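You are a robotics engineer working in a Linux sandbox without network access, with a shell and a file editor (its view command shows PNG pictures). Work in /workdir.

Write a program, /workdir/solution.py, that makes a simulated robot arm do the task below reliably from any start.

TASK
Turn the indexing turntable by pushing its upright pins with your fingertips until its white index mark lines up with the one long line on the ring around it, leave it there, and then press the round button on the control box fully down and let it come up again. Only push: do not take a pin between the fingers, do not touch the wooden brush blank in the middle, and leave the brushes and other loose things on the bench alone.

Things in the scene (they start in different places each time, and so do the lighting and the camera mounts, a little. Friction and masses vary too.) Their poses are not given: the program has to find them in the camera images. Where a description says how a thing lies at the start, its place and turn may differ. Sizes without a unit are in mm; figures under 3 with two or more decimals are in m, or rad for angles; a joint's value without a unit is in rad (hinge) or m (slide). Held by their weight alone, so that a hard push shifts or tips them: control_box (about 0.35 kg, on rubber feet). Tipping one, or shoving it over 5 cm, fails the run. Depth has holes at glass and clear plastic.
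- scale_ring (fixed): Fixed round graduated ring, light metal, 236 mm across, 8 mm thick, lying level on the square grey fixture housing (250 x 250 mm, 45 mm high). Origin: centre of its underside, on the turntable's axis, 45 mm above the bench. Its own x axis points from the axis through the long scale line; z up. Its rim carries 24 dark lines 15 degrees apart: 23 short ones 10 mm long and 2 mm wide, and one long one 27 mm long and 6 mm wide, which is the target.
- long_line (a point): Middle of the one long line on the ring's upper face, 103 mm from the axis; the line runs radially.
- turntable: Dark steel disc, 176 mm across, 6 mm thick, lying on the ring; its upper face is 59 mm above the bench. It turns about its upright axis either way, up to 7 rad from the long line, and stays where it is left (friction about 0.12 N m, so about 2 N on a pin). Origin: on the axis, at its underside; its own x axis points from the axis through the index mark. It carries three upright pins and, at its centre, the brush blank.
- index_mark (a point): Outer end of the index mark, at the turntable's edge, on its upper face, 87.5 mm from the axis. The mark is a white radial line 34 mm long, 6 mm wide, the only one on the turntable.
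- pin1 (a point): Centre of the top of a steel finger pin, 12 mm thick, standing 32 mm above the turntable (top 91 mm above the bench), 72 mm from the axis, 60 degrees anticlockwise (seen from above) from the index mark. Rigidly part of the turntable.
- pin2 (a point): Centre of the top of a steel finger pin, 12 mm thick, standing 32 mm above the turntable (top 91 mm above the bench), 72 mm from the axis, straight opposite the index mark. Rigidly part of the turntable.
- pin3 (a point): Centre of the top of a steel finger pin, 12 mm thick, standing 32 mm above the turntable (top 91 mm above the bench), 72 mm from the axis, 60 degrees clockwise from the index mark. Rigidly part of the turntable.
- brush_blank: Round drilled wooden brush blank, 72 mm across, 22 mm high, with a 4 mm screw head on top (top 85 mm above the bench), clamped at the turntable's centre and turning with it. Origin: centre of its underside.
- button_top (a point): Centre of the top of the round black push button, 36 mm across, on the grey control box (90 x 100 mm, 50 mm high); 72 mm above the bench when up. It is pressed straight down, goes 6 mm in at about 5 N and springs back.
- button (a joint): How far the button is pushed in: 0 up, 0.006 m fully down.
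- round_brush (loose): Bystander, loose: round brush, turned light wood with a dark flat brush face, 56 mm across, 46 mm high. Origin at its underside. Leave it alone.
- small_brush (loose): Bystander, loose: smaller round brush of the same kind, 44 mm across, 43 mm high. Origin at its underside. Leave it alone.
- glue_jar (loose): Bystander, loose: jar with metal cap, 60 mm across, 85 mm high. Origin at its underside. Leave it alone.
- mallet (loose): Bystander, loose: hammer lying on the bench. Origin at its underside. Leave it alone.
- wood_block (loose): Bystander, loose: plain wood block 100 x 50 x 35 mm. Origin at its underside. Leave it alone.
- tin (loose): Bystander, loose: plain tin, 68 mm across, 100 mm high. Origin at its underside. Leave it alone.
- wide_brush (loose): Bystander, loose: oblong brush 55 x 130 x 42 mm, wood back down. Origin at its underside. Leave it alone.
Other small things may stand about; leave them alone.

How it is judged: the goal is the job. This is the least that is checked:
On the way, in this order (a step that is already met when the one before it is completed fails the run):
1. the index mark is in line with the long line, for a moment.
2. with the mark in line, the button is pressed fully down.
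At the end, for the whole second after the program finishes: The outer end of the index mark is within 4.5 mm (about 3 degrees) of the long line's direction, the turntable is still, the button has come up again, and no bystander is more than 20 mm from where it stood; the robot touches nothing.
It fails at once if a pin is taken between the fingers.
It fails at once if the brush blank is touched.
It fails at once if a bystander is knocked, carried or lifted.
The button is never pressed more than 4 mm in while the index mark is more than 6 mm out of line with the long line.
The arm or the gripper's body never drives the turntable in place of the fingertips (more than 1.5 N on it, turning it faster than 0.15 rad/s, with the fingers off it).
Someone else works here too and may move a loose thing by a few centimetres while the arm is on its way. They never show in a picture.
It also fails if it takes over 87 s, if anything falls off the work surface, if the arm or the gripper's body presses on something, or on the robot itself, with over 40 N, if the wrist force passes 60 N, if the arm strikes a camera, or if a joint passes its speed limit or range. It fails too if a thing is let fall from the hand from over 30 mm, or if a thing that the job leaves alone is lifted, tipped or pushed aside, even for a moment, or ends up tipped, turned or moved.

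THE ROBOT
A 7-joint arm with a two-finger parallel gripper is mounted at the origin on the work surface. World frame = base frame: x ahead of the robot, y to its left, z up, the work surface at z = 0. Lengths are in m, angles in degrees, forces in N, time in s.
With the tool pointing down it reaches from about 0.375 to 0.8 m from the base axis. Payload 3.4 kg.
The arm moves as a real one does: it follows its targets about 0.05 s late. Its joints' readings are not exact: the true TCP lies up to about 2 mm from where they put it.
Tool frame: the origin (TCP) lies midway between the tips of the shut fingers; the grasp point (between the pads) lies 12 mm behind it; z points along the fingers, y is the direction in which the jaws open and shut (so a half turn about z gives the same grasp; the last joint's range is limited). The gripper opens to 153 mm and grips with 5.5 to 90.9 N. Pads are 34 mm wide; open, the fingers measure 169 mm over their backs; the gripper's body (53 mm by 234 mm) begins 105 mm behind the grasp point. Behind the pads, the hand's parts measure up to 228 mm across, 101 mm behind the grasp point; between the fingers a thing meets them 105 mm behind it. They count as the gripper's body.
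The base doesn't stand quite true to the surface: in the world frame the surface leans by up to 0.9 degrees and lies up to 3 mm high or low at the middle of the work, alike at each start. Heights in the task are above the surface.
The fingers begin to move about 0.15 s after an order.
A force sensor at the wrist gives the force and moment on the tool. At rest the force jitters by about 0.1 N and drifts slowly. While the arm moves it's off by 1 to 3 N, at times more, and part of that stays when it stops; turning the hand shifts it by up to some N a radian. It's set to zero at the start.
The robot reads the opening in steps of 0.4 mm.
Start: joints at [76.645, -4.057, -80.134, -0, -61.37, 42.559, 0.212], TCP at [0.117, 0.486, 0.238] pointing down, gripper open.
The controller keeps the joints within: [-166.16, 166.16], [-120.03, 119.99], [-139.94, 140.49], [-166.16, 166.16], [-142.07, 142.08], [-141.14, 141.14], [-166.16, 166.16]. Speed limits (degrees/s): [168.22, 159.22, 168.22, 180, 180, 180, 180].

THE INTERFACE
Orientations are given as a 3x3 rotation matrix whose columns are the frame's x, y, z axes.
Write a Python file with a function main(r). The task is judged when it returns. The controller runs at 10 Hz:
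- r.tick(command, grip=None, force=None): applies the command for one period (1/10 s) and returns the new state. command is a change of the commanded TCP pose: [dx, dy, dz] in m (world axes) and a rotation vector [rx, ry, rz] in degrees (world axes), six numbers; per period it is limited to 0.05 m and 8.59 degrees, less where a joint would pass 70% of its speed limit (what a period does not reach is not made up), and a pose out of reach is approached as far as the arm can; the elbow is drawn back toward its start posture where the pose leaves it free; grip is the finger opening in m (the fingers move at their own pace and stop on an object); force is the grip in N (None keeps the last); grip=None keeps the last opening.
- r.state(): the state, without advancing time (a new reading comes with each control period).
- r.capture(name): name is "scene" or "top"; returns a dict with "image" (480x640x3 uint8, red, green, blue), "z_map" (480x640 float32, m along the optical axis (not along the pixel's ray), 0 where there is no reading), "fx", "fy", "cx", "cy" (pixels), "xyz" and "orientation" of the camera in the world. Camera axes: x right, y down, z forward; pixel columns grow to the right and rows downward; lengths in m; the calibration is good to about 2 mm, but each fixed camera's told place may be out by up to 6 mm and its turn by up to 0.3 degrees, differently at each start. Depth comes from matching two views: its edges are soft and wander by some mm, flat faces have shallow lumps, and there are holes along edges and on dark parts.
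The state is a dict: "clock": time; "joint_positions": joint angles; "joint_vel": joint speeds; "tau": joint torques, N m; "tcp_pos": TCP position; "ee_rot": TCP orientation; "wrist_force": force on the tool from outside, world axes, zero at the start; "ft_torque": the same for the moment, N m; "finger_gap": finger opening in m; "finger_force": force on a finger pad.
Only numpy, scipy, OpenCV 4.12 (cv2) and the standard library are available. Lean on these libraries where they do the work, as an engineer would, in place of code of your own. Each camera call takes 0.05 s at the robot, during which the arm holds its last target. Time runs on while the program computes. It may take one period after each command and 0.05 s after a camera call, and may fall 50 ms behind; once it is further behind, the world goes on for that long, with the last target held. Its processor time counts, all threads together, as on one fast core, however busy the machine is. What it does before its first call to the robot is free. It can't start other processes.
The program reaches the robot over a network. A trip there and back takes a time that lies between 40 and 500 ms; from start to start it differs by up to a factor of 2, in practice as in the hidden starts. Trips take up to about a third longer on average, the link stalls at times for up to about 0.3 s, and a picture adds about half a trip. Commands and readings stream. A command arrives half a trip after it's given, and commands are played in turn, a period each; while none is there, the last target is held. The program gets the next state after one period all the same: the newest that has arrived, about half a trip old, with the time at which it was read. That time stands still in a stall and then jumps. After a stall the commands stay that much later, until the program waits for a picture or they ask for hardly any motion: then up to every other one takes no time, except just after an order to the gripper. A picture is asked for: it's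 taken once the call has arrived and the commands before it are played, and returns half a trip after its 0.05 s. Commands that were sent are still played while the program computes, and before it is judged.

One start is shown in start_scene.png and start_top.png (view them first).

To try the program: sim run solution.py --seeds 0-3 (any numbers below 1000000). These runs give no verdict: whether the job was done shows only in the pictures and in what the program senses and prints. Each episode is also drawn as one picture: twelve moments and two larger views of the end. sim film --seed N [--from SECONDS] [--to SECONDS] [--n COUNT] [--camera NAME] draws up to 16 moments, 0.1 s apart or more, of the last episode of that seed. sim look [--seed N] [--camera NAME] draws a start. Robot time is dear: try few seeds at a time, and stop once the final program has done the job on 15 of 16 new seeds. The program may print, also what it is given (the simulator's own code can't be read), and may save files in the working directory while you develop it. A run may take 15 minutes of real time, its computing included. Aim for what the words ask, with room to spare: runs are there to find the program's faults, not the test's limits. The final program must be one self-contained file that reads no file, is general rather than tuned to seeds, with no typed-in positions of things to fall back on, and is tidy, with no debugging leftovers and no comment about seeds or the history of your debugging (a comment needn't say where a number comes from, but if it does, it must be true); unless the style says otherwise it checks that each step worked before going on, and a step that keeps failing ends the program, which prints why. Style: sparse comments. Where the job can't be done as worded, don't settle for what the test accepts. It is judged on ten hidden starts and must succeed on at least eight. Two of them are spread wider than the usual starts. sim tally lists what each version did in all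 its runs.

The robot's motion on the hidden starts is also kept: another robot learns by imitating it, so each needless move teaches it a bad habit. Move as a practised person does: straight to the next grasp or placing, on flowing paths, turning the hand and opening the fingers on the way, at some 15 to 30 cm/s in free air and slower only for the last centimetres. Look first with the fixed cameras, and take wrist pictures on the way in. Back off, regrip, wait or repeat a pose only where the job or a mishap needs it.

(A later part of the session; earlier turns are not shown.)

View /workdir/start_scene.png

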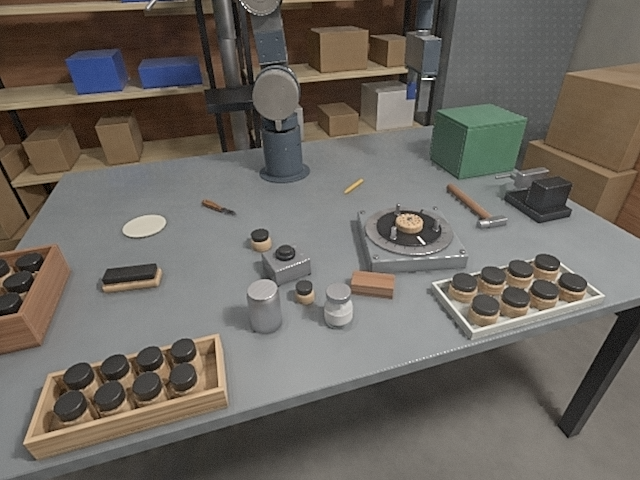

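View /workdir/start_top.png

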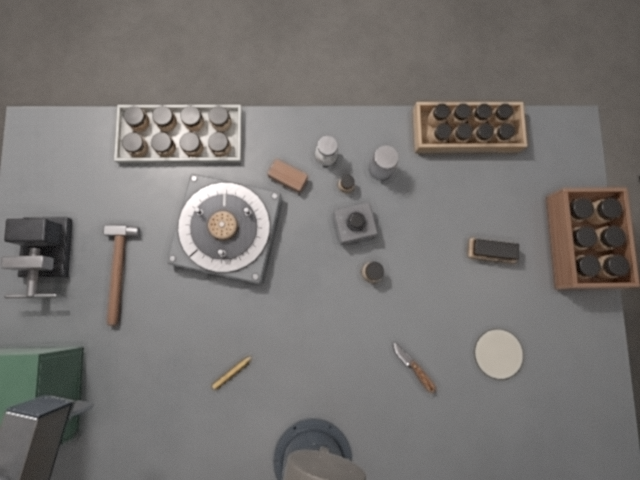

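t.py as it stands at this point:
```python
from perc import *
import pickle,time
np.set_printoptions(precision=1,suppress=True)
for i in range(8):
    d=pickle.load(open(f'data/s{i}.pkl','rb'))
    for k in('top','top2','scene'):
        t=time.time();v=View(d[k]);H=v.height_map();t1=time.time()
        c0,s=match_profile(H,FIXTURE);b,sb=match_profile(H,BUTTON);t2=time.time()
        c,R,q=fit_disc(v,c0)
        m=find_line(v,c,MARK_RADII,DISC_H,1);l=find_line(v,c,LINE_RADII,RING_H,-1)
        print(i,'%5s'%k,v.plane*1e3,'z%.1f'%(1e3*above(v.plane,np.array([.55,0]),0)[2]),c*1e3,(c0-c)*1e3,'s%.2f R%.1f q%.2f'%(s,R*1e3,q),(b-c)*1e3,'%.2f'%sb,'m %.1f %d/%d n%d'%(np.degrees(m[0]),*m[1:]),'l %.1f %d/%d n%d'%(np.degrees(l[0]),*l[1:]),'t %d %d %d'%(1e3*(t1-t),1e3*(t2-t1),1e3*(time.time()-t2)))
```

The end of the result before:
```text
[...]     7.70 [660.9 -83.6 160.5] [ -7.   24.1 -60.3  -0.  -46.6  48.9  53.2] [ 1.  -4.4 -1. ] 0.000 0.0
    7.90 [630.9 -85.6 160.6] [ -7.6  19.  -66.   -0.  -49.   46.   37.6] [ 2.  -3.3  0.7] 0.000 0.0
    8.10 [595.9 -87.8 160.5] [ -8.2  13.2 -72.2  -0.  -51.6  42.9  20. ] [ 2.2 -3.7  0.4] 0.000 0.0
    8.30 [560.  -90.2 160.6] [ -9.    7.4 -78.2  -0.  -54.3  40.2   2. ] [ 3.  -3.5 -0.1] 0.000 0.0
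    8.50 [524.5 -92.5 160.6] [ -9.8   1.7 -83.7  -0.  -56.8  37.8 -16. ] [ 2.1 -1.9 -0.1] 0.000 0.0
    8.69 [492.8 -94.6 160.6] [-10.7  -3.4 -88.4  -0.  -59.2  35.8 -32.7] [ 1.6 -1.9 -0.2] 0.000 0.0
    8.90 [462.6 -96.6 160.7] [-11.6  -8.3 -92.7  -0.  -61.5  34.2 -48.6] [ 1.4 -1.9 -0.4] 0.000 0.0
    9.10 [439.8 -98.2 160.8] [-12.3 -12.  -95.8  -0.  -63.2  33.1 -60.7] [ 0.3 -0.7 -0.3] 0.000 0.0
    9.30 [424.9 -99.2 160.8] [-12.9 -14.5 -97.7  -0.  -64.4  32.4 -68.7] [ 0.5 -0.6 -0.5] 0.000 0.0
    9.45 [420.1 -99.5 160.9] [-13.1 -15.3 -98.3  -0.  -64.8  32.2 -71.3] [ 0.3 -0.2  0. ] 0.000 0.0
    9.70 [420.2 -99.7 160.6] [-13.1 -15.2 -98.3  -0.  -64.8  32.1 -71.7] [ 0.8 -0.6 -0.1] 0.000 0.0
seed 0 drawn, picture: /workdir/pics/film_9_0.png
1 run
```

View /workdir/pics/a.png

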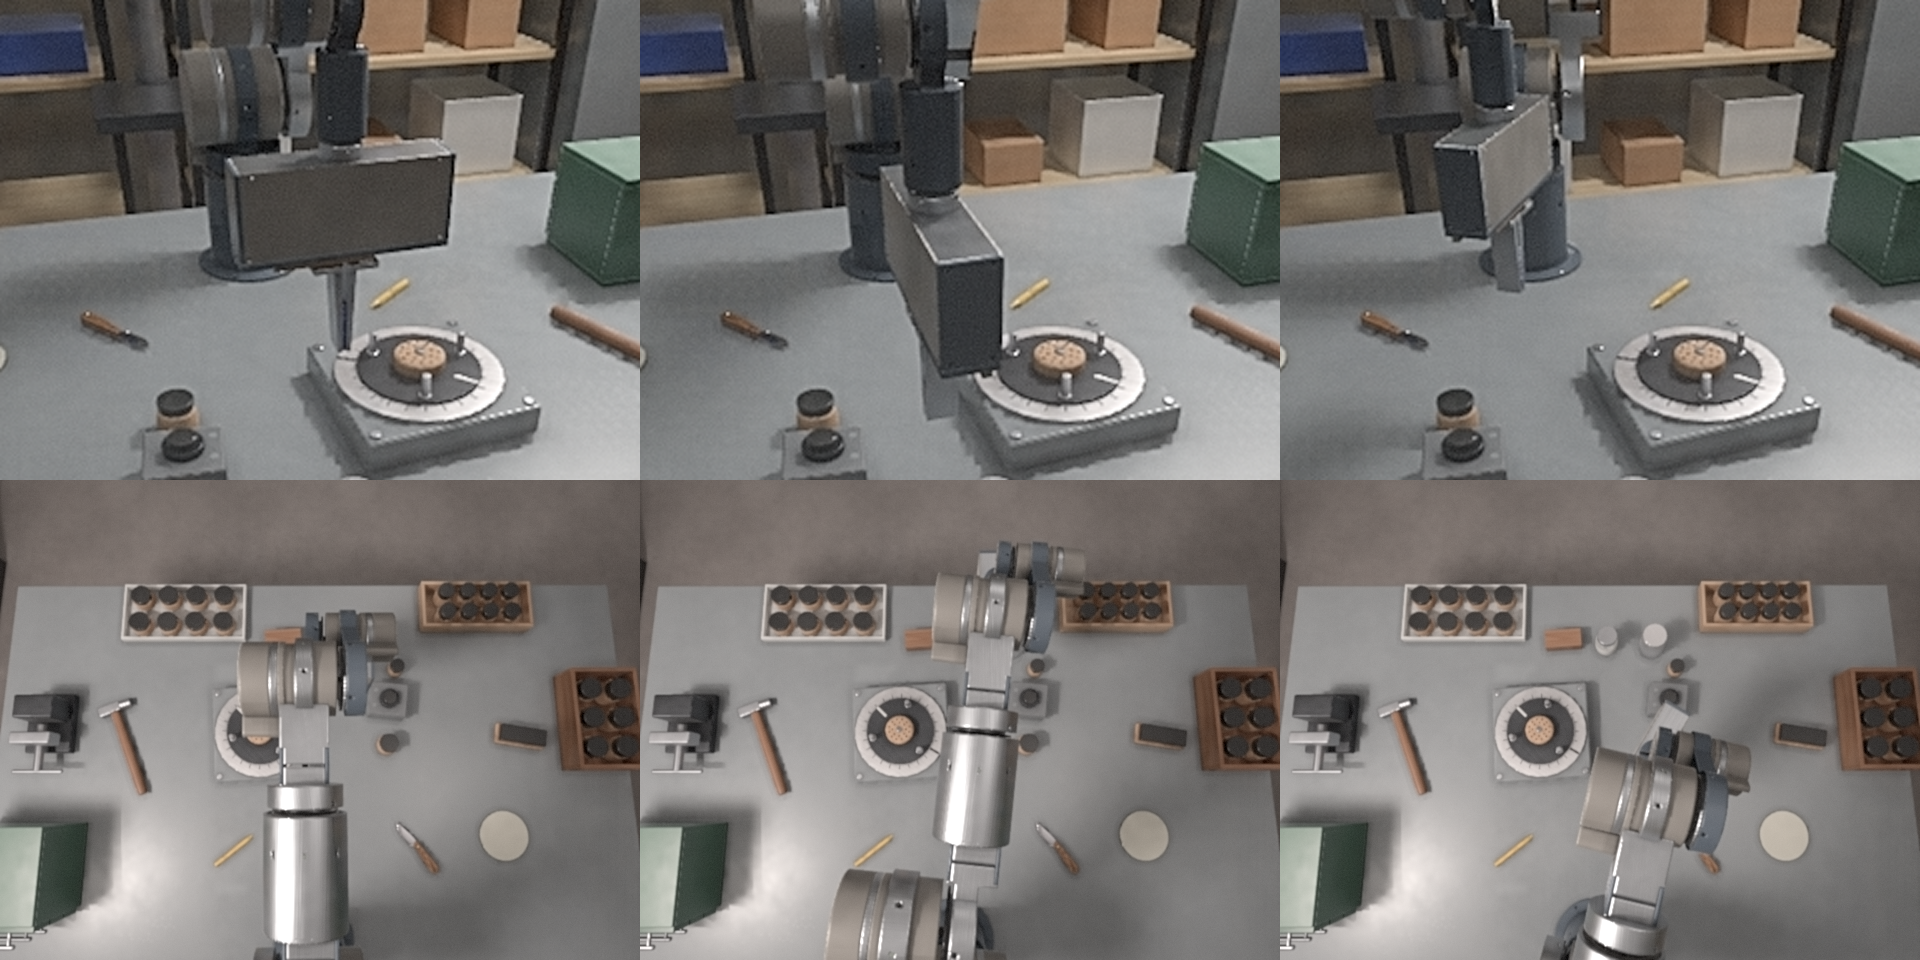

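```bash
cd /workdir; cat > solution.py <<'E'
"""Turn the indexing turntable to its long line with shut fingertips, then press the button."""
import cv2
import numpy as np
from scipy import ndimage, optimize

cv2.setNumThreads(1)

# Lengths in m, angles in rad; heights (_H) are above the bench.
RING_H, DISC_H, MARK_H, BLANK_H = 0.053, 0.059, 0.060, 0.081
DISC_R, BLANK_R, PIN_ORBIT = 0.088, 0.036, 0.072
PIN_ANGLES = np.radians([60, 180, -60])
BOX_H, BUTTON_H, BUTTON_TRAVEL = 0.050, 0.072, 0.006
MARK_RADII, LINE_RADII = np.linspace(0.057, 0.083, 27), np.linspace(0.093, 0.113, 15)
FIXTURE_SHAPE = [(0.008, 0.030, BLANK_H), (0.043, 0.085, DISC_H), (0.092, 0.115, RING_H)]
BUTTON_SHAPE = [(0.0, 0.014, BUTTON_H), (0.030, 0.042, BOX_H)]
WORK_AREA = np.array([[0.15, -0.7], [0.95, 0.7]])
CELL = 0.003

PERIOD = 0.1
PUSH_H, CLEAR_H = 0.075, 0.130
FREE_SPEED, NEAR_SPEED, PUSH_SPEED, TOUCH_SPEED = 0.27, 0.14, 0.075, 0.04
TURN_RATE = np.radians(75)
REACH = (0.39, 0.77)
WRIST_RANGE = np.radians(150)
# Angles about the turntable's axis.
CONTACT_LAG = np.radians(12)
RUN_UP = np.radians(11)
STOP_SHORT = np.radians(9)
TOLERANCE = np.radians(1.8)
TOUCH_FORCE, BOTTOM_FORCE = 2.0, 11.0
TRIES = 3


class Failure(Exception):
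    pass


def wrap(angle):
    return (angle + np.pi) % (2 * np.pi) - np.pi


def heading(angle):
    return np.stack([np.cos(angle), np.sin(angle)], -1)


def bearing(v):
    return np.arctan2(v[..., 1], v[..., 0])


def above(plane, xy, height):
    z = xy @ plane[:2] + plane[2] + height
    return np.concatenate([xy, np.asarray(z)[..., None]], -1)


class View:
    """One picture, with the bench plane as its camera sees it."""

    def __init__(self, shot, plane=None):
        self.origin, self.axes = np.asarray(shot["xyz"]), np.asarray(shot["orientation"])
        self.focal = np.array([shot["fx"], shot["fy"]])
        self.middle = np.array([shot["cx"], shot["cy"]])
        self.grey = cv2.cvtColor(shot["image"], cv2.COLOR_RGB2GRAY).astype(np.float32)
        self.depth = cv2.medianBlur(shot["z_map"], 3)
        self.plane = self.fit_bench() if plane is None else plane

    def cloud(self, area, stride=1):
        z = self.depth[::stride, ::stride]
        v, u = np.ogrid[:self.depth.shape[0]:stride, :self.depth.shape[1]:stride]
        u, v = (u - self.middle[0]) / self.focal[0], (v - self.middle[1]) / self.focal[1]
        world = [(row[0] * u + (row[1] * v + row[2])) * z + o for row, o in zip(self.axes, self.origin)]
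        keep = z > 0
        for coordinate, low, high in zip(world, *area):
            keep &= (coordinate > low) & (coordinate < high)
        return np.stack([coordinate[keep] for coordinate in world], -1)

    def fit_bench(self):
        points = self.cloud(WORK_AREA, 4)
        terms, plane = np.c_[points[:, :2], np.ones(len(points))], np.zeros(3)
        for band in (0.025, 0.012, 0.006, 0.004):
            near = np.abs(terms @ plane - points[:, 2]) < band
            plane = np.linalg.lstsq(terms[near], points[near, 2], rcond=None)[0]
        return plane

    def project(self, xy, height):
        local = (above(self.plane, xy, height) - self.origin) @ self.axes
        pixel = local[..., :2] / local[..., 2:] * self.focal + self.middle
        return [pixel[..., 1], pixel[..., 0]], local[..., 2]

    def brightness(self, xy, height):
        return ndimage.map_coordinates(self.grey, self.project(xy, height)[0], order=1, mode="nearest")

    def unhidden(self, xy, height, slack):
        pixel, distance = self.project(xy, height)
        depth = ndimage.map_coordinates(self.depth, pixel, order=0)
        return depth > distance - slack

    def find_shape(self, bands, area):
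        """Centre of a round shape given as (inner radius, outer radius, height) bands, or None."""
        points = self.cloud(area)
        heights = points[:, 2] - above(self.plane, points[:, :2], 0)[:, 2]
        low = heights < CLEAR_H - 0.02
        grid = np.full(np.ceil((area[1] - area[0]) / CELL).astype(int) + 1, -1.0)
        np.maximum.at(grid, tuple(np.rint((points[low, :2] - area[0]) / CELL).astype(int).T), heights[low])
        grid = grid.astype(np.float32)
        seen, score = np.float32(grid > -1), 1.0
        for inner, outer, height in bands:
            n = int(outer / CELL)
            radius = np.hypot(*np.mgrid[-n:n + 1, -n:n + 1]) * CELL
            kernel = np.float32((radius >= inner) & (radius <= outer))
            kernel /= kernel.sum()
            fits = np.maximum(1 - ((grid - height) / 0.011) ** 2, 0)
            score = score * cv2.filter2D(fits, -1, kernel) / np.maximum(cv2.filter2D(seen, -1, kernel), 0.3)
        if score.max() < 0.55:
            return None
        peaks, _ = ndimage.label(score > 0.7 * score.max())
        cell = ndimage.center_of_mass(score - 0.7 * score.max(), peaks, peaks.flat[score.argmax()])
        return area[0] + CELL * np.array(cell)

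    def find_axis(self):
        """Centre of the edge between the dark disc and the light ring, or None."""
        centre = self.find_shape(FIXTURE_SHAPE, WORK_AREA)
        if centre is None:
            return None
        rays = heading(np.radians(np.arange(0, 360, 2)))
        for span in (0.014, 0.007):
            radii = np.arange(DISC_R - span, DISC_R + span, 0.0004)
            # Where the disc's dark side faces the camera, the edge seen is the lower one.
            level = np.where(rays @ (self.origin[:2] - centre) > DISC_R, RING_H, DISC_H)
            profile = self.brightness(centre + rays[:, None] * radii[:, None], level[:, None])
            slope = ndimage.gaussian_filter1d(profile, 3, order=1, mode="nearest")
            edge = centre + rays * radii[slope.argmax(1), None]
            edge = edge[self.unhidden(edge, DISC_H, 0.015)]
            if len(edge) < len(rays) / 3:
                return None
            centre = optimize.least_squares(lambda c: np.linalg.norm(edge - c[:2], axis=1) - c[2],
                                            [*centre, DISC_R], loss="cauchy", f_scale=0.0007).x[:2]
        return centre

    def find_stripe(self, centre, radii, height, sign, near=None):
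        """Direction of the bright (sign 1) or dark (sign -1) radial stripe spanning the radii, or None."""
        step = np.radians(0.25)
        angles = np.arange(1440) * step
        xy = centre + heading(angles)[:, None] * radii[:, None]
        pitch = radii.mean() * step
        value = ndimage.gaussian_filter1d(sign * self.brightness(xy, height), 0.0012 / pitch, axis=0, mode="wrap")
        over_blank = xy + (self.origin[:2] - xy) * (BLANK_H - height) / (self.origin[2] - height)
        clear = self.unhidden(xy, height, 0.06) & (np.linalg.norm(over_blank - centre, axis=-1) > BLANK_R + 0.002)
        side = int(0.008 / pitch)
        clear = clear & np.roll(clear, side, 0) & np.roll(clear, -side, 0)
        ridge = value - np.maximum(np.roll(value, side, 0), np.roll(value, -side, 0))
        ridge, count = np.sort(np.where(clear, ridge, np.inf), axis=1), clear.sum(1)
        contrast = np.where(count >= 5, ridge[np.arange(len(angles)), count // 4], 0)
        if near is not None:
            contrast[np.abs(wrap(angles - near)) > np.radians(20)] = 0
        best = contrast.argmax()
        if contrast[best] < 15:
            return None
        window = best + np.arange(-side, side + 1)
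        profile = value[window % len(angles)][:, clear[best]].mean(1)
        weight = np.maximum(profile - 0.3 * profile.max() - 0.7 * max(profile[0], profile[-1]), 1e-9)
        return wrap(np.average(window, weights=weight) * step)


class Bench:
    """Where things are. Each camera keeps its own estimates; the arm uses their mean."""

    def __init__(self, robot):
        self.robot = robot
        for _ in range(TRIES):
            missing = self.survey()
            if not missing:
                return
        raise Failure(f"cannot find the {missing}")

    def survey(self):
        """Locate everything; returns the name of what was not found, if anything."""
        views = {name: View(self.robot.capture(name)) for name in ("top", "scene")}
        self.planes = {name: view.plane for name, view in views.items()}
        self.centres = {name: view.find_axis() for name, view in views.items()}
        if any(centre is None for centre in self.centres.values()):
            return "turntable"
        self.plane = np.mean(list(self.planes.values()), axis=0)
        self.centre = np.mean(list(self.centres.values()), axis=0)
        self.eye = views["scene"].origin[:2]
        top, axis = views["top"], self.centres["top"]
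        self.mark = top.find_stripe(axis, MARK_RADII, MARK_H, 1)
        self.line = top.find_stripe(axis, LINE_RADII, RING_H, -1)
        self.button = self.find_button("top", top, WORK_AREA)
        found = {"index mark": self.mark, "long line": self.line, "button": self.button}
        return ", ".join(name for name, place in found.items() if place is None)

    def look(self, name):
        return View(self.robot.capture(name), self.planes[name])

    def find_button(self, name, view, area):
        place = view.find_shape(BUTTON_SHAPE, area)
        return None if place is None else place + self.centre - self.centres[name]

    def update_button(self):
        place = self.find_button("scene", self.look("scene"), self.button + [[-0.13], [0.13]])
        if place is not None:
            moved = np.linalg.norm(place - self.button) > 0.010
            self.button = place if moved else (place + self.button) / 2

    def update_mark(self, cameras, expected):
        """Measure the mark with the first camera that sees it; False if none does."""
        for name in cameras:
            mark = self.look(name).find_stripe(self.centres[name], MARK_RADII, MARK_H, 1, expected)
            if mark is not None:
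                self.mark = mark
                return True
        return False

    def turn_left_to_do(self):
        return wrap(self.line - self.mark)


class Arm:
    """Moves the downward-pointing tool through poses (x, y, z, yaw); yaw is never wrapped."""

    def __init__(self, robot):
        self.robot = robot
        state = robot.state()
        self.pose = np.append(state["tcp_pos"], bearing(np.asarray(state["ee_rot"])[:, 0]))
        self.wrist_zero = np.radians(state["joint_positions"][6]) + self.pose[3] - bearing(self.pose)

    def wrist_angle(self, pose):
        return self.wrist_zero + bearing(pose) - pose[..., 3]

    def step(self, pose):
        change = pose - self.pose
        self.pose = pose
        return self.robot.tick([*change[:3], 0.0, 0.0, np.degrees(change[3])], grip=0.0)

    def samples(self, legs):
        """One pose per period along (pose, speed) legs, with corners and speed changes rounded off."""
        poses = np.array([self.pose] + [pose for pose, _ in legs])
        change = np.diff(poses, axis=0)
        spans = np.maximum(np.linalg.norm(change[:, :3], axis=1) / [speed for _, speed in legs],
                           np.abs(change[:, 3]) / TURN_RATE)
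        times = np.r_[0, np.cumsum(spans + 1e-6)]
        ticks = PERIOD * np.arange(-1, np.ceil(times[-1] / PERIOD) + 3)
        path = np.stack([np.interp(ticks, times, column) for column in poses.T], -1)
        return ndimage.convolve1d(path, np.array([1, 2, 2, 2, 1]) / 8, axis=0, mode="nearest")

    def move(self, legs):
        rest = np.asarray(self.robot.state()["wrist_force"])
        for pose in self.samples(legs):
            if np.linalg.norm(self.step(pose)["wrist_force"] - rest) > 30:
                for retreat in self.samples([(self.pose + [0, 0, 0.06, 0], NEAR_SPEED)]):
                    self.step(retreat)
                raise Failure("the hand ran into something")

    def check_arrival(self):
        for _ in range(10):
            if np.linalg.norm(self.robot.state()["tcp_pos"] - self.pose[:3]) < 0.006:
                return
            self.step(self.pose)
        raise Failure("the arm cannot reach its target")


def crossing(start, end):
    """Legs through free air: straight, but bowed away from the base as far as the reach demands."""
    share = np.linspace(0, 1, 21)[1:, None]
    line = start + share * (end - start)
    outward = np.r_[heading(bearing(start + end)), 0, 0]
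    nearest = min(REACH[0], np.hypot(*start[:2]), np.hypot(*end[:2])) - 0.002
    for bow in np.arange(0, 0.3, 0.005):
        path = line + 4 * share * (1 - share) * bow * outward
        if np.hypot(path[:, 0], path[:, 1]).min() >= nearest:
            break
    return [(pose, FREE_SPEED) for pose in path]


class Stroke:
    """A push along the pins' circle, with the back of one finger kept square to the pin."""

    def __init__(self, bench, pin, half_turns):
        self.bench, self.yaw_offset = bench, np.pi * half_turns
        turn = bench.turn_left_to_do()
        self.way = np.copysign(1, turn)
        self.start = wrap(bench.mark + pin) - self.way * CONTACT_LAG
        self.end = self.start + turn

    def pose(self, angle, height=PUSH_H):
        xy = self.bench.centre + PIN_ORBIT * heading(angle)
        return np.append(above(self.bench.plane, xy, height), angle + self.yaw_offset)

    def arc(self, start, end, speed):
        angles = np.linspace(start, end, int(abs(end - start) / 0.05) + 2)[1:]
        return [(self.pose(angle), speed) for angle in angles]

    def entry(self):
        return self.pose(self.start - self.way * 2 * RUN_UP, CLEAR_H)

    def cost(self, arm):
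        """Seconds to get there, plus penalties for straining the arm or hiding the mark."""
        entry = self.entry()
        path = np.array([entry] + [self.pose(angle) for angle in np.linspace(self.start, self.end, 9)])
        radius = np.hypot(path[:, 0], path[:, 1])
        overreach = max(0, REACH[0] - radius.min(), radius.max() - REACH[1])
        overturn = max(0, np.abs(arm.wrist_angle(path)).max() - WRIST_RANGE)
        mark = self.bench.centre + PIN_ORBIT * heading(self.bench.line)
        sight = mark + np.linspace(0, 0.15, 16)[:, None] * heading(bearing(self.bench.eye - mark))
        hiding = max(0, 0.055 - np.linalg.norm(sight - path[-1, :2], axis=1).min())
        travel = np.linalg.norm(entry[:3] - arm.pose[:3]) / FREE_SPEED
        turning = abs(entry[3] - arm.pose[3]) / TURN_RATE
        return np.hypot(travel, turning) + 300 * overreach + 100 * overturn + 200 * hiding


def turn_table(arm, bench):
    """Push the mark onto the line; returns the legs that lift the fingers clear."""
    stroke = min((Stroke(bench, pin, half_turns) for pin in PIN_ANGLES for half_turns in range(-3, 4)),
                 key=lambda candidate: candidate.cost(arm))
    way = stroke.way
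    landing = stroke.start - way * RUN_UP
    angle = stroke.end - way * STOP_SHORT
    touched = landing + way * min(1.5 * RUN_UP, abs(angle - landing))
    arm.move(crossing(arm.pose, stroke.entry()) + [(stroke.pose(landing), NEAR_SPEED)]
             + stroke.arc(landing, touched, TOUCH_SPEED) + stroke.arc(touched, angle, PUSH_SPEED))

    # With the finger on the pin, what is left of the turn no longer depends on the cameras' offsets.
    if bench.update_mark(("scene", "top"), bench.line - way * STOP_SHORT):
        rest = max(0, way * bench.turn_left_to_do())
    else:
        rest = STOP_SHORT
    arm.check_arrival()
    end = angle + way * rest
    arm.move(stroke.arc(angle, end, TOUCH_SPEED))
    lifted = [stroke.pose(end, height) for height in (PUSH_H + 0.006, CLEAR_H)]
    back = np.r_[0.007 * heading(end - way * np.pi / 2), 0, 0]
    return [(lifted[0] + back, PUSH_SPEED), (lifted[1] + back, NEAR_SPEED)]


def button_pose(arm, bench, height):
    pose = np.append(above(bench.plane, bench.button, height), arm.pose[3])
    wrist = arm.wrist_angle(pose)
    pose[3] += wrist - np.clip(wrist, -WRIST_RANGE, WRIST_RANGE)
    return pose


def align(arm, bench):
    """Ends above the button, with the mark seen to be in line."""
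    for _ in range(TRIES):
        lift = turn_table(arm, bench)
        arm.move(lift + crossing(lift[-1][0], button_pose(arm, bench, CLEAR_H)))
        if not (bench.update_mark(("top", "scene"), bench.line) or bench.update_mark(("top",), None)):
            raise Failure("cannot see the index mark to check it")
        if abs(bench.turn_left_to_do()) < TOLERANCE:
            return
    raise Failure(f"the mark stays {np.degrees(bench.turn_left_to_do()):.1f} degrees from the long line")


def press(arm, bench):
    bench.update_button()
    arm.check_arrival()
    arm.move([(button_pose(arm, bench, BUTTON_H + 0.008), NEAR_SPEED)])
    rest = arm.robot.state()["wrist_force"][2]
    for _ in range(70):
        if arm.step(arm.pose - [0, 0, 0.0003, 0])["wrist_force"][2] - rest > BOTTOM_FORCE:
            break
    arm.move([(button_pose(arm, bench, CLEAR_H), NEAR_SPEED)])


def main(r):
    try:
        arm, bench = Arm(r), Bench(r)
        align(arm, bench)
        press(arm, bench)
        print(f"Done: button pressed with the mark {np.degrees(bench.turn_left_to_do()):.1f} degrees from the line.")
    except Failure as failure:
        print(f"Stopped: {failure}.")
E
cat > tail.py <<'E'

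import pickle, time
_main=main
class Spy:
    def __init__(s,r): s.r=r; s.log=[]; s.shots=[]; s.cmd=np.array(r.state()['tcp_pos'])
    def state(s): return s.r.state()
    def tick(s,c,**k):
        st=s.r.tick(c,**k); s.cmd=s.cmd+c[:3]; s.log.append((s.cmd,st)); return st
    def capture(s,n):
        c=s.r.capture(n); s.shots.append((n,s.r.state()['clock'],c)); return c
_um=Bench.update_mark;_ub=Bench.update_button;_sv=Bench.survey;B=[]
def um(s,c,e):
    ok=_um(s,c,e); print('t%.1f mark by'%s.robot.state()['clock'],s.robot.shots[-1][0],ok,'left %.2f'%np.degrees(wrap(s.line-s.mark))); return ok
def ub(s):
    b=s.button;o=_ub(s);print('button shift',(s.button-b)*1e3);return o
def sv(s):
    o=_sv(s);B.append(s)
    if not o: print('centre',s.centre*1e3,'diff',(s.centres['top']-s.centres['scene'])*1e3,'button',s.button*1e3,'line %.1f turn %.1f'%(np.degrees(s.line),np.degrees(wrap(s.line-s.mark))))
    return o
Bench.update_mark=um;Bench.update_button=ub;Bench.survey=sv
def main(r):
    np.set_printoptions(precision=1,suppress=True)
    s=Spy(r);_main(s);b=B[-1]
    b.update_mark(('top',),b.line);b.update_mark(('scene',),b.line)
    n='data/r_%d_%d.pkl'%tuple(b.centre*1e3);print(n,'q7 max %.0f'%max(abs(x[1]['joint_positions'][6]) for x in s.log))
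    pickle.dump((s.log,s.shots,{k:v for k,v in vars(b).items() if k!='robot'}),open('/workdir/'+n,'wb'))
E
cat > t.py <<'E'
from solution import *
import pickle,time
np.set_printoptions(precision=1,suppress=True)
for i in range(8):
    d=pickle.load(open(f'data/s{i}.pkl','rb'))
    class R:
        capture=lambda s,n:d[n]
        state=lambda s:d['s']
    t=time.time();b=Bench(R());a=Arm(R())
    st=min((Stroke(b,p,h) for p in PIN_ANGLES for h in range(-3,4)),key=lambda c:c.cost(a));t=time.time()-t
    m=b.mark;ok=b.update_mark(('scene',),m+.1);bb=b.button;b.update_button()
    print(i,'%.2f'%t,ok,np.degrees([m,b.mark-m]),2e3*(b.button-bb),'cost %.1f'%st.cost(a),np.degrees([a.wrist_angle(st.entry()),a.wrist_angle(st.pose(st.end))]))
E
OMP_NUM_THREADS=1 python3 t.py && cat solution.py tail.py > dev.py && sim run dev.py --seeds 6
cat > pl.py <<'E'
import pickle,sys,numpy as np
np.set_printoptions(precision=1,suppress=True,linewidth=200)
log,sh,b=pickle.load(open(sys.argv[1],'rb'))
h=lambda p:1e3*(p[2]-p[:2]@b['plane'][:2]-b['plane'][2])
for c,s in log[int(sys.argv[2]):]: print('%.2f'%s['clock'],s['tcp_pos'][:2]*1e3,'cmd %.1f h %.2f'%(h(c),h(s['tcp_pos'])),s['wrist_force'])
E
python3 pl.py data/r_*.pkl 0
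```

```text
0 0.27 True [45.   0.1] [-0.8 -0.8] cost 2.2 [-71.4 129.7]
Traceback (most recent call last):
  File "/workdir/t.py", line 9, in <module>
    t=time.time();b=Bench(R());a=Arm(R())
                    ~~~~~^^^^^
  File "/workdir/solution.py", line 173, in __init__
    raise Failure(f"cannot find the {missing}")
solution.Failure: cannot find the turntable
Traceback (most recent call last):
  File "/workdir/pl.py", line 3, in <module>
    log,sh,b=pickle.load(open(sys.argv[1],'rb'))
                         ~~~~^^^^^^^^^^^^^^^^^^
FileNotFoundError: [Errno 2] No such file or directory: 'data/r_*.pkl'
```

```bash
cd /workdir; sed 's/^        if score.max() < 0.55:/        print("  score %.2f"%score.max(),end="")\n        if score.max() < 0.1:/' solution.py > dbg.py; sed 's/from solution/from dbg/' t.py > t2.py; OMP_NUM_THREADS=1 python3 t2.py
```

```text
  score 0.91  score 0.69  score 0.97  score 0.600 0.20 True [45.   0.1] [-0.8 -0.8] cost 2.2 [-71.4 129.7]
  score 0.90  score 0.48  score 0.96  score 0.481 0.19 True [-143.9   -0.1] [ 0.1 -1.4] cost 3.1 [ 53.6 -77.5]
  score 0.90  score 0.38  score 0.96  score 0.572 0.18 True [-166.9    0.3] [-1.6 -2. ] cost 2.7 [  31.7 -111.7]
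  score 0.92  score 0.73  score 0.96  score 0.953 0.17 True [-177.7    0.5] [-6.7 -0.6] cost 3.4 [  82.8 -110.3]
  score 0.90  score 0.41  score 0.95  score 0.814 0.18 True [-133.     0.4] [-3.7 -2. ] cost 2.8 [ 58.5 -71.5]
  score 0.92  score 0.76  score 0.96  score 0.935 0.17 True [-71.5   0.5] [-7.4 -1.7] cost 2.3 [ -75.  -141.9]
  score 0.92  score 0.78  score 0.93  score 0.936 0.17 True [141.8   0.1] [-6.6  0.3] cost 1.8 [-19.9 -77.1]
  score 0.91  score 0.58  score 0.96  score 0.847 0.18 True [68.6 -0.1] [-4.  -1.7] cost 2.8 [-51.  121.8]
```

```bash
cd /workdir; cat > t3.py <<'E'
import solution as S, perc as P, pickle, numpy as np, cv2
np.set_printoptions(precision=1,suppress=True)
for i in range(8):
    d=pickle.load(open(f'data/s{i}.pkl','rb'))['scene']
    a,b=S.View(d),P.View(d)
    H=b.height_map();c,s=P.match_profile(H,P.FIXTURE)
    out=[]
    for v,p in((a,a.cloud(S.WORK_AREA)),(b,b.cloud())):
        h=p[:,2]-S.above(v.plane,p[:,:2],0)[:,2];r=np.linalg.norm(p[:,:2]-c,axis=1)
        print(i,v.plane*1e3,'%.2f'%s,[(int(((r>x)&(r<y)).sum()),1e3*(np.percentile(h[(r>x)&(r<y)],[10,50,90])-z)) for x,y,z in P.FIXTURE])
E
python3 t3.py; sed -n 55,112p solution.py
```

```text
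0 [-12.3  -4.3  16.5] 0.85 [(191, array([-3.8, -1.1,  0.6])), (1670, array([-809.6,   -0.9,    3.8])), (1464, array([-802.8,   -1.5,    0.9]))]
0 [-12.4  -4.3  16.5] 0.85 [(191, array([-3.8, -1.1,  0.6])), (1670, array([-809.6,   -0.9,    3.9])), (1464, array([-802.7,   -1.5,    0.9]))]
1 [-6.4 -4.9  0.7] 0.87 [(434, array([-833.2,   -1.2,    1.6])), (2471, array([-811.2,   -0.6,    3.5])), (2084, array([-804.2,   -1.4,    1.1]))]
1 [-6.8 -5.   0.9] 0.87 [(434, array([-833.2,   -1.2,    1.6])), (2471, array([-811.1,   -0.6,    3.5])), (2084, array([-804.2,   -1.4,    1.2]))]
2 [-7.5 -3.   4.1] 0.84 [(331, array([-831.3,   -5. ,   -0.7])), (2040, array([-808.2,   -1.6,    3. ])), (1741, array([-802.6,   -1.3,    1.4]))]
2 [-7.8 -3.   4.2] 0.84 [(331, array([-831.3,   -4.9,   -0.7])), (2040, array([-808.2,   -1.6,    3. ])), (1741, array([-802.6,   -1.3,    1.4]))]
3 [-6.8 -9.9  3.1] 0.84 [(188, array([-1. ,  0.4,  2.4])), (1557, array([-804.9,   -0.7,    4.8])), (1467, array([-800.5,   -1.2,    1. ]))]
3 [-7.2 -9.9  3.3] 0.84 [(188, array([-1. ,  0.3,  2.3])), (1557, array([-804.9,   -0.8,    4.8])), (1467, array([-800.5,   -1.2,    1. ]))]
4 [-11.2  -7.4  11. ] 0.87 [(410, array([-831.8,   -2.4,    0.1])), (2735, array([-811.5,   -1.9,    2.2])), (2438, array([-804.7,   -1.5,    1. ]))]
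4 [-11.3  -7.3  11.1] 0.87 [(410, array([-831.8,   -2.4,    0. ])), (2735, array([-811.5,   -2. ,    2.2])), (2438, array([-804.7,   -1.5,    1. ]))]
5 [-10.6 -10.2   9.7] 0.85 [(175, array([-1.1, -0.1,  0.8])), (1368, array([-805.5,   -0.1,    7.1])), (1347, array([-801.6,   -1.2,    1. ]))]
5 [-10.9 -10.1   9.8] 0.85 [(175, array([-1.1, -0.1,  0.8])), (1368, array([-805.4,   -0. ,    7.1])), (1347, array([-801.6,   -1.2,    1. ]))]
6 [-6.  -8.1  4.7] 0.83 [(141, array([-3.3, -1.9, -0.5])), (1055, array([-2.1, -0.2,  6.4])), (1071, array([-803.5,   -0.2,    2. ]))]
6 [-6.5 -8.1  5. ] 0.83 [(141, array([-3.3, -1.9, -0.5])), (1055, array([-2.2, -0.2,  6.4])), (1071, array([-803.5,   -0.2,    2. ]))]
7 [-11.2  -7.    9. ] 0.85 [(329, array([-832.4,   -2. ,    1.3])), (2168, array([-809.8,   -0.7,    3.6])), (1884, array([-803.4,   -0.7,    1.8]))]
7 [-11.4  -7.1   9.1] 0.85 [(329, array([-832.4,   -2. ,    1.3])), (2168, array([-809.8,   -0.7,    3.6])), (1884, array([-803.3,   -0.7,    1.8]))]
class View:
    """One picture, with the bench plane as its camera sees it."""

    def __init__(self, shot, plane=None):
        self.origin, self.axes = np.asarray(shot["xyz"]), np.asarray(shot["orientation"])
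        self.focal = np.array([shot["fx"], shot["fy"]])
        self.middle = np.array([shot["cx"], shot["cy"]])
        self.grey = cv2.cvtColor(shot["image"], cv2.COLOR_RGB2GRAY).astype(np.float32)
        self.depth = cv2.medianBlur(shot["z_map"], 3)
        self.plane = self.fit_bench() if plane is None else plane

    def cloud(self, area, stride=1):
        z = self.depth[::stride, ::stride]
        v, u = np.ogrid[:self.depth.shape[0]:stride, :self.depth.shape[1]:stride]
        u, v = (u - self.middle[0]) / self.focal[0], (v - self.middle[1]) / self.focal[1]
        world = [(row[0] * u + (row[1] * v + row[2])) * z + o for row, o in zip(self.axes, self.origin)]
        keep = z > 0
        for coordinate, low, high in zip(world, *area):
            keep &= (coordinate > low) & (coordinate < high)
        return np.stack([coordinate[keep] for coordinate in world], -1)

    def fit_bench(self):
        points = self.cloud(WORK_AREA, 4)
        terms, plane = np.c_[points[:, :2], np.ones(len(points))], np.zeros(3)
        for band in (0.025, 0.012, 0.006, 0.004):
            near = np.abs(terms @ plane - points[:, 2]) < band
            plane = np.linalg.lstsq(terms[near], points[near, 2], rcond=None)[0]
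        return plane

    def project(self, xy, height):
        local = (above(self.plane, xy, height) - self.origin) @ self.axes
        pixel = local[..., :2] / local[..., 2:] * self.focal + self.middle
        return [pixel[..., 1], pixel[..., 0]], local[..., 2]

    def brightness(self, xy, height):
        return ndimage.map_coordinates(self.grey, self.project(xy, height)[0], order=1, mode="nearest")

    def unhidden(self, xy, height, slack):
        pixel, distance = self.project(xy, height)
        depth = ndimage.map_coordinates(self.depth, pixel, order=0)
        return depth > distance - slack

    def find_shape(self, bands, area):
        """Centre of a round shape given as (inner radius, outer radius, height) bands, or None."""
        points = self.cloud(area)
        heights = points[:, 2] - above(self.plane, points[:, :2], 0)[:, 2]
        low = heights < CLEAR_H - 0.02
        grid = np.full(np.ceil((area[1] - area[0]) / CELL).astype(int) + 1, -1.0)
        np.maximum.at(grid, tuple(np.rint((points[low, :2] - area[0]) / CELL).astype(int).T), heights[low])
        grid = grid.astype(np.float32)
        seen, score = np.float32(grid > -1), 1.0
        for inner, outer, height in bands:
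            n = int(outer / CELL)
            radius = np.hypot(*np.mgrid[-n:n + 1, -n:n + 1]) * CELL
            kernel = np.float32((radius >= inner) & (radius <= outer))
            kernel /= kernel.sum()
            fits = np.maximum(1 - ((grid - height) / 0.011) ** 2, 0)
            score = score * cv2.filter2D(fits, -1, kernel) / np.maximum(cv2.filter2D(seen, -1, kernel), 0.3)
```

```bash
cd /workdir; python3 - <<'E'
s=open('solution.py').read()
s=s.replace("low = heights < CLEAR_H - 0.02","low = (heights > -0.02) & (heights < CLEAR_H - 0.02)")
s=s.replace("""        if place is not None:
            moved = np.linalg.norm(place - self.button) > 0.010
            self.button = place if moved else (place + self.button) / 2
""","""        if place is not None and np.linalg.norm(place - self.button) > 0.011:
            self.button = place
""").replace("< 0.55","< 0.5")
open('solution.py','w').write(s)
E
sed 's/^        if score.max() < 0.5:/        print("  score %.2f "%score.max(),end="")\n        if score.max() < 0.1:/' solution.py > dbg.py;OMP_NUM_THREADS=1 python3 t2.py && cat solution.py tail.py > dev.py && sim run dev.py --seeds 6 && python3 pl.py data/r_*.pkl 0
```

```text
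  score 0.91   score 0.87   score 0.97   score 0.97 0 0.27 True [45.   0.1] [0. 0.] cost 2.2 [-71.4 129.7]
  score 0.90   score 0.88   score 0.96   score 0.95 1 0.26 True [-143.9   -0.1] [0. 0.] cost 3.1 [ 53.6 -77.5]
  score 0.90   score 0.87   score 0.96   score 0.95 2 0.26 True [-166.9    0.3] [0. 0.] cost 2.7 [  31.7 -111.7]
  score 0.92   score 0.86   score 0.96   score 0.95 3 0.26 True [-177.7    0.5] [0. 0.] cost 3.4 [  82.8 -110.3]
  score 0.90   score 0.89   score 0.95   score 0.94 4 0.26 True [-133.     0.4] [0. 0.] cost 2.8 [ 58.5 -71.5]
  score 0.92   score 0.87   score 0.96   score 0.93 5 0.25 True [-71.5   0.5] [0. 0.] cost 2.3 [ -75.  -141.9]
  score 0.92   score 0.85   score 0.93   score 0.93 6 0.26 True [141.8   0.1] [0. 0.] cost 1.8 [-19.9 -77.1]
  score 0.91   score 0.87   score 0.96   score 0.91 7 0.22 True [68.6 -0.1] [0. 0.] cost 2.8 [-51.  121.8]
seed 6: ran (17.42 s, 0.1 s of it while the program computed)
  peaks (forces smoothed over 0.04 s; joint_speed as a share of its limit): {'wrist_N': 19.14, 'joint_speed': 0.29}
  printed:
    centre [475.8 222.1] diff [-5.1  0.2] button [ 454.7 -115.7] line -178.0 turn 40.2
    t4.6 mark by scene True left 7.98
    t8.0 mark by top True left -0.21
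    button shift [0. 0.]
    Done: button pressed with the mark -0.2 degrees from the line.
    t15.7 mark by top True left -0.20
    t16.0 mark by scene True left -0.35
    data/r_475_222.pkl q7 max 123
seed 6 drawn, picture: /workdir/pics/film_10_6.png
1 run
0.71 [117.2 485.6] cmd 238.8 h 239.57 [-0.1 -0.  -0. ]
0.81 [117.2 485.6] cmd 236.4 h 239.58 [-0.2  0.1  0.1]
0.90 [118.8 485.1] cmd 232.5 h 239.32 [-0.8  0.5  0.1]
0.95 [121.5 484.1] cmd 227.0 h 238.78 [-1.6  1.5 -0.2]
0.95 [121.5 484.1] cmd 220.7 h 238.78 [-1.6  1.5 -0.2]
1.21 [146.7 469.2] cmd 214.5 h 231.45 [ 0.8 -0.8 -0.2]
1.31 [145.6 471. ] cmd 208.2 h 232.59 [-3.1  0.9  0.9]
1.40 [157.7 467.7] cmd 201.9 h 230.65 [-2.1  1.3  0.9]
1.51 [184.  452.9] cmd 195.6 h 222.95 [-0.8 -1.4  0.5]
1.61 [208.5 439. ] cmd 189.3 h 215.52 [-0.9 -0.7  0.8]
1.72 [233.9 425.4] cmd 183.1 h 208.80 [-1.1 -0.1 -0.2]
1.81 [255.4 414.7] cmd 176.8 h 203.71 [ 0.1  0.4 -0.3]
1.91 [278.8 402.8] cmd 170.5 h 197.66 [-0.5 -0.1  0.3]
2.02 [304.1 389.7] cmd 164.2 h 190.77 [ 0.3  0.6 -0.4]
2.11 [325.3 378.4] cmd 157.9 h 184.51 [ 0.  -0.1 -0.4]
2.21 [348.5 366.2] cmd 151.6 h 177.89 [ 0.   0.1 -1.9]
2.30 [369.9 355.3] cmd 145.4 h 172.15 [0.1 0.8 0.3]
2.41 [395.4 342.5] cmd 138.6 h 165.41 [ 0.1  0.3 -0.9]
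2.52 [421.  329.7] cmd 130.4 h 158.62 [ 1.7 -1.3  0.6]
2.60 [440.5 319.7] cmd 120.4 h 153.36 [ 0.4 -0.8  1. ]
2.71 [465.7 306.7] cmd 108.5 h 146.52 [ 0.7 -0.2 -1.2]
2.80 [486.1 296.4] cmd 96.2 h 140.46 [ 0.7 -1.8  0.4]
2.91 [505.7 286.8] cmd 86.0 h 132.03 [ 1.1 -0.6 -0.1]
3.01 [515.8 281.4] cmd 79.2 h 122.03 [ 0.9 -1.1 -0.1]
3.08 [519.1 280.2] cmd 75.8 h 113.35 [1.5 0.1 0.3]
3.21 [517.9 280.9] cmd 75.0 h 97.79 [ 1.5 -0.   1.3]
3.31 [513.7 282.6] cmd 75.0 h 86.67 [ 0.4 -0.  -0.7]
3.41 [509.6 284.5] cmd 75.0 h 78.93 [ 0.1  0.7 -0.1]
3.51 [506.2 286.4] cmd 75.0 h 74.96 [ 0.8 -0.2 -1.1]
3.60 [503.7 288.4] cmd 75.0 h 74.32 [ 0.3 -0.3 -0. ]
3.70 [500.7 290.2] cmd 75.0 h 74.93 [ 1.1 -0.9 -1.3]
3.81 [496.6 291.7] cmd 75.0 h 75.30 [ 2.4 -1.4 -2.1]
3.90 [491.9 293. ] cmd 75.0 h 75.29 [ 2.5  0.1 -1.9]
4.02 [484.7 294.2] cmd 75.0 h 75.31 [ 2.4 -0.3 -2.4]
4.12 [477.5 294.6] cmd 75.0 h 75.31 [ 1.7 -0.2 -2.5]
4.69 [462.2 293.4] cmd 75.0 h 75.64 [ 0.1 -0.1 -0.8]
4.80 [462.2 293.5] cmd 75.0 h 75.70 [ 0.1 -0.5 -0.4]
4.90 [462.1 293.5] cmd 75.0 h 75.70 [ 0.9  0.5 -1.1]
4.99 [461.7 293.4] cmd 75.0 h 75.71 [ 0.9  1.5 -1.1]
5.10 [459.5 292.7] cmd 75.0 h 75.71 [ 1.2  1.8 -0.4]
5.20 [456.6 291.8] cmd 75.0 h 75.70 [ 0.1  1.8 -0.4]
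5.31 [454. 291.] cmd 75.0 h 75.69 [ 0.8  0.8 -0.5]
5.41 [452.6 290.6] cmd 75.6 h 75.69 [ 1.1 -0.3 -0.1]
5.51 [452.4 290.5] cmd 78.3 h 75.70 [ 0.9 -0.3  0.2]
5.60 [452.6 290.6] cmd 84.3 h 75.87 [-1.1  0.1  0.1]
5.70 [453.  290.9] cmd 93.8 h 77.44 [-1.6  0.3 -0.1]
5.81 [454.7 291.9] cmd 105.6 h 82.35 [-1.8 -0.1 -0.1]
5.90 [456.4 292.4] cmd 116.7 h 89.85 [-1.1  0.4 -0.6]
6.00 [458.3 292.6] cmd 124.5 h 101.22 [-1.2  0.6 -0.6]
6.10 [459.9 290.4] cmd 128.8 h 114.12 [-1.8  0.5  1. ]
6.20 [460.5 281.7] cmd 130.1 h 124.50 [-1.5  1.6  1.3]
6.28 [460.  268.2] cmd 130.1 h 129.64 [-1.   1.2  2.4]
6.41 [458.5 239. ] cmd 130.0 h 131.60 [-0.8  1.8  0.2]
6.49 [457.6 216.2] cmd 130.0 h 131.20 [-1.4  1.3 -0.2]
6.60 [456.7 185.9] cmd 130.0 h 130.59 [-1.1 -1.4 -0.8]
6.70 [456.3 158.8] cmd 130.0 h 130.57 [-1.1  0.9 -0.9]
6.80 [456.1 131.9] cmd 130.0 h 130.70 [-0.3  0.4  1.1]
6.91 [455.7 102.8] cmd 130.0 h 130.74 [-1.1 -0.9 -0.4]
7.00 [455.4  78.1] cmd 130.0 h 130.73 [-2.  -0.1  0.5]
7.09 [455.1  53.5] cmd 130.0 h 130.73 [-1.7  0.5  0.4]
7.18 [454.7  28.8] cmd 130.0 h 130.73 [-0.1  0.2 -0.2]
7.30 [454.4  -2.6] cmd 130.0 h 130.74 [-0.9  0.6  1.8]
7.40 [453.7 -29.5] cmd 130.0 h 130.56 [-0.5  1.1  1.1]
7.48 [453.2 -51.8] cmd 130.0 h 130.51 [-0.2 -1.4 -0.3]
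7.60 [452.8 -80.9] cmd 130.0 h 130.59 [-1.6 -0.7 -0.3]
7.70 [ 452.6 -100.2] cmd 130.0 h 130.62 [-0.7  0.1  0.8]
8.43 [ 454.9 -114.5] cmd 128.3 h 130.67 [-1.4  0.3  0.1]
8.52 [ 455.  -114.5] cmd 123.0 h 130.65 [-1.3  0.3  0.1]
8.62 [ 455.4 -114.6] cmd 114.3 h 130.05 [-1.6  0.2  0.8]
8.73 [ 456.3 -114.8] cmd 102.8 h 125.36 [-1.1  0.2  1.6]
8.82 [ 455.8 -114.8] cmd 92.0 h 116.99 [-1.   0.2  0.2]
8.93 [ 454.9 -114.7] cmd 84.8 h 105.63 [-1.4  0.3  0.4]
9.03 [ 453.8 -114.7] cmd 81.0 h 92.63 [-0.6  0.   0.2]
9.12 [ 452.9 -114.6] cmd 80.0 h 84.59 [-1.2  0.4 -0.4]
9.22 [ 453.5 -114.8] cmd 79.7 h 80.68 [-1.  -0.6 -0.3]
9.33 [ 454.6 -115.2] cmd 79.4 h 80.26 [-0.8 -0.4 -0.1]
9.43 [ 454.9 -115.2] cmd 79.1 h 80.30 [-0.9 -0.4 -0. ]
9.53 [ 455.2 -115.3] cmd 78.8 h 80.33 [-1.1 -0.4  0.5]
9.62 [ 455.5 -115.4] cmd 78.5 h 80.34 [-0.9 -0.3  0.3]
9.72 [ 455.5 -115.4] cmd 78.2 h 80.11 [-1.1 -0.   0.1]
9.81 [ 455.3 -115.3] cmd 77.9 h 79.71 [-0.9 -0.1  0.3]
9.93 [ 455.1 -115.3] cmd 77.6 h 79.20 [-1.3  0.1  0.1]
10.03 [ 455.1 -115.3] cmd 77.3 h 78.94 [-0.9  0.3  0. ]
10.13 [ 455.1 -115.3] cmd 77.0 h 78.61 [-1.2  0.4  0.3]
10.22 [ 455.  -115.3] cmd 76.7 h 78.27 [-1.   0.2  0.5]
10.33 [ 454.9 -115.3] cmd 76.4 h 77.81 [-1.1  0.1  0.2]
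10.43 [ 454.9 -115.2] cmd 76.1 h 77.48 [-1.3  0.1  0.1]
10.48 [ 454.9 -115.2] cmd 75.8 h 77.30 [-1.2  0.4  0.3]
10.61 [ 454.9 -115.2] cmd 75.5 h 76.92 [-1.4  0.   0.2]
10.72 [ 454.8 -115.2] cmd 75.2 h 76.67 [-1.6  0.1  0.6]
10.82 [ 455.  -115.3] cmd 74.9 h 76.23 [-1.3  0.1  0.2]
10.92 [ 454.8 -115.2] cmd 74.6 h 75.86 [-1.4  0.2  0.3]
11.02 [ 454.8 -115.2] cmd 74.3 h 75.62 [-1.7  0.1  0.3]
11.12 [ 454.9 -115.2] cmd 74.0 h 75.36 [-1.4 -0.1  0.3]
11.21 [ 454.9 -115.2] cmd 73.7 h 75.11 [-1.1 -0.1  0.3]
11.32 [ 454.9 -115.2] cmd 73.4 h 74.73 [-1.2  0.1  0.5]
11.43 [ 454.9 -115.2] cmd 73.1 h 74.40 [-1.1 -0.1  0.3]
11.53 [ 454.9 -115.2] cmd 72.8 h 74.13 [-1.  -0.1  0.3]
11.62 [ 454.9 -115.2] cmd 72.5 h 73.90 [-1.1 -0.   0.2]
11.72 [ 454.9 -115.2] cmd 72.2 h 73.57 [-0.9  0.   0.4]
11.83 [ 454.9 -115.2] cmd 71.9 h 73.23 [-1.  -0.1  0.3]
11.93 [ 454.9 -115.2] cmd 71.6 h 72.96 [-1.  -0.2  0.4]
12.03 [ 454.9 -115.2] cmd 71.3 h 72.68 [-1.4  0.1  1.6]
12.12 [ 454.9 -115.2] cmd 71.0 h 72.50 [-1.7 -0.1  1.7]
12.22 [ 454.9 -115.3] cmd 70.7 h 72.21 [-1.7 -0.1  1.9]
12.22 [ 454.9 -115.3] cmd 70.4 h 72.18 [-1.7 -0.1  1.9]
12.42 [ 454.9 -115.3] cmd 70.1 h 71.54 [-1.8 -0.4  2.5]
12.52 [ 454.9 -115.3] cmd 69.8 h 71.32 [-1.7 -0.5  2.6]
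12.62 [ 454.9 -115.3] cmd 69.5 h 71.10 [-1.6 -0.6  2.7]
12.73 [ 454.9 -115.3] cmd 69.2 h 70.74 [-1.9 -0.7  2.7]
12.82 [ 454.9 -115.3] cmd 68.9 h 70.47 [-1.8 -0.5  2.9]
12.93 [ 454.9 -115.3] cmd 68.6 h 70.12 [-1.8 -0.5  3.1]
13.03 [ 454.9 -115.3] cmd 68.3 h 69.86 [-1.7 -0.7  3. ]
13.12 [ 454.9 -115.3] cmd 68.0 h 69.56 [-1.8 -0.7  3.2]
13.22 [ 454.9 -115.3] cmd 67.7 h 69.26 [-1.8 -1.   3.2]
13.32 [ 454.9 -115.3] cmd 67.4 h 68.98 [-1.7 -0.7  3.4]
13.43 [ 454.9 -115.3] cmd 67.1 h 68.63 [-2.  -0.6  3.7]
13.53 [ 454.9 -115.3] cmd 66.8 h 68.35 [-1.9 -0.6  3.7]
13.63 [ 454.9 -115.3] cmd 66.5 h 68.03 [-1.8 -0.8  4.1]
13.73 [ 454.9 -115.3] cmd 66.2 h 67.73 [-1.7 -0.8  4. ]
13.83 [ 454.9 -115.3] cmd 65.9 h 67.43 [-2.  -0.8  4.6]
13.93 [ 454.9 -115.3] cmd 65.6 h 67.13 [-2.  -0.8  4.5]
14.01 [ 454.9 -115.3] cmd 65.3 h 66.90 [-2.  -0.8  4.6]
14.12 [ 454.9 -115.3] cmd 65.0 h 66.59 [-2.3 -0.5  7.8]
14.23 [ 454.9 -115.3] cmd 64.7 h 66.56 [-3.  -0.2  9.4]
14.32 [ 454.9 -115.3] cmd 64.4 h 66.49 [-3.6  0.1 12.4]
14.42 [ 454.9 -115.4] cmd 66.1 h 66.44 [-4.1  0.4 14.5]
14.53 [ 454.9 -115.4] cmd 71.4 h 66.38 [-4.8  0.5 17.7]
14.59 [ 455.  -115.4] cmd 80.1 h 66.35 [-4.9  0.6 19.2]
14.59 [ 455.  -115.4] cmd 92.4 h 66.35 [-4.9  0.6 19.2]
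14.81 [ 454.9 -115.3] cmd 105.8 h 69.57 [-1.2  0.8  3.4]
14.92 [ 455.2 -115.4] cmd 117.0 h 71.91 [-2.6  0.6  2.3]
15.03 [ 453.4 -115. ] cmd 124.6 h 74.54 [-2.2 -0.2 -0.6]
15.12 [ 452.6 -114.8] cmd 128.8 h 85.74 [-0.8  1.  -0.7]
15.22 [ 455.  -115.4] cmd 130.0 h 100.42 [-0.2  0.4 -0.1]
```

View /workdir/pics/film_10_6.png

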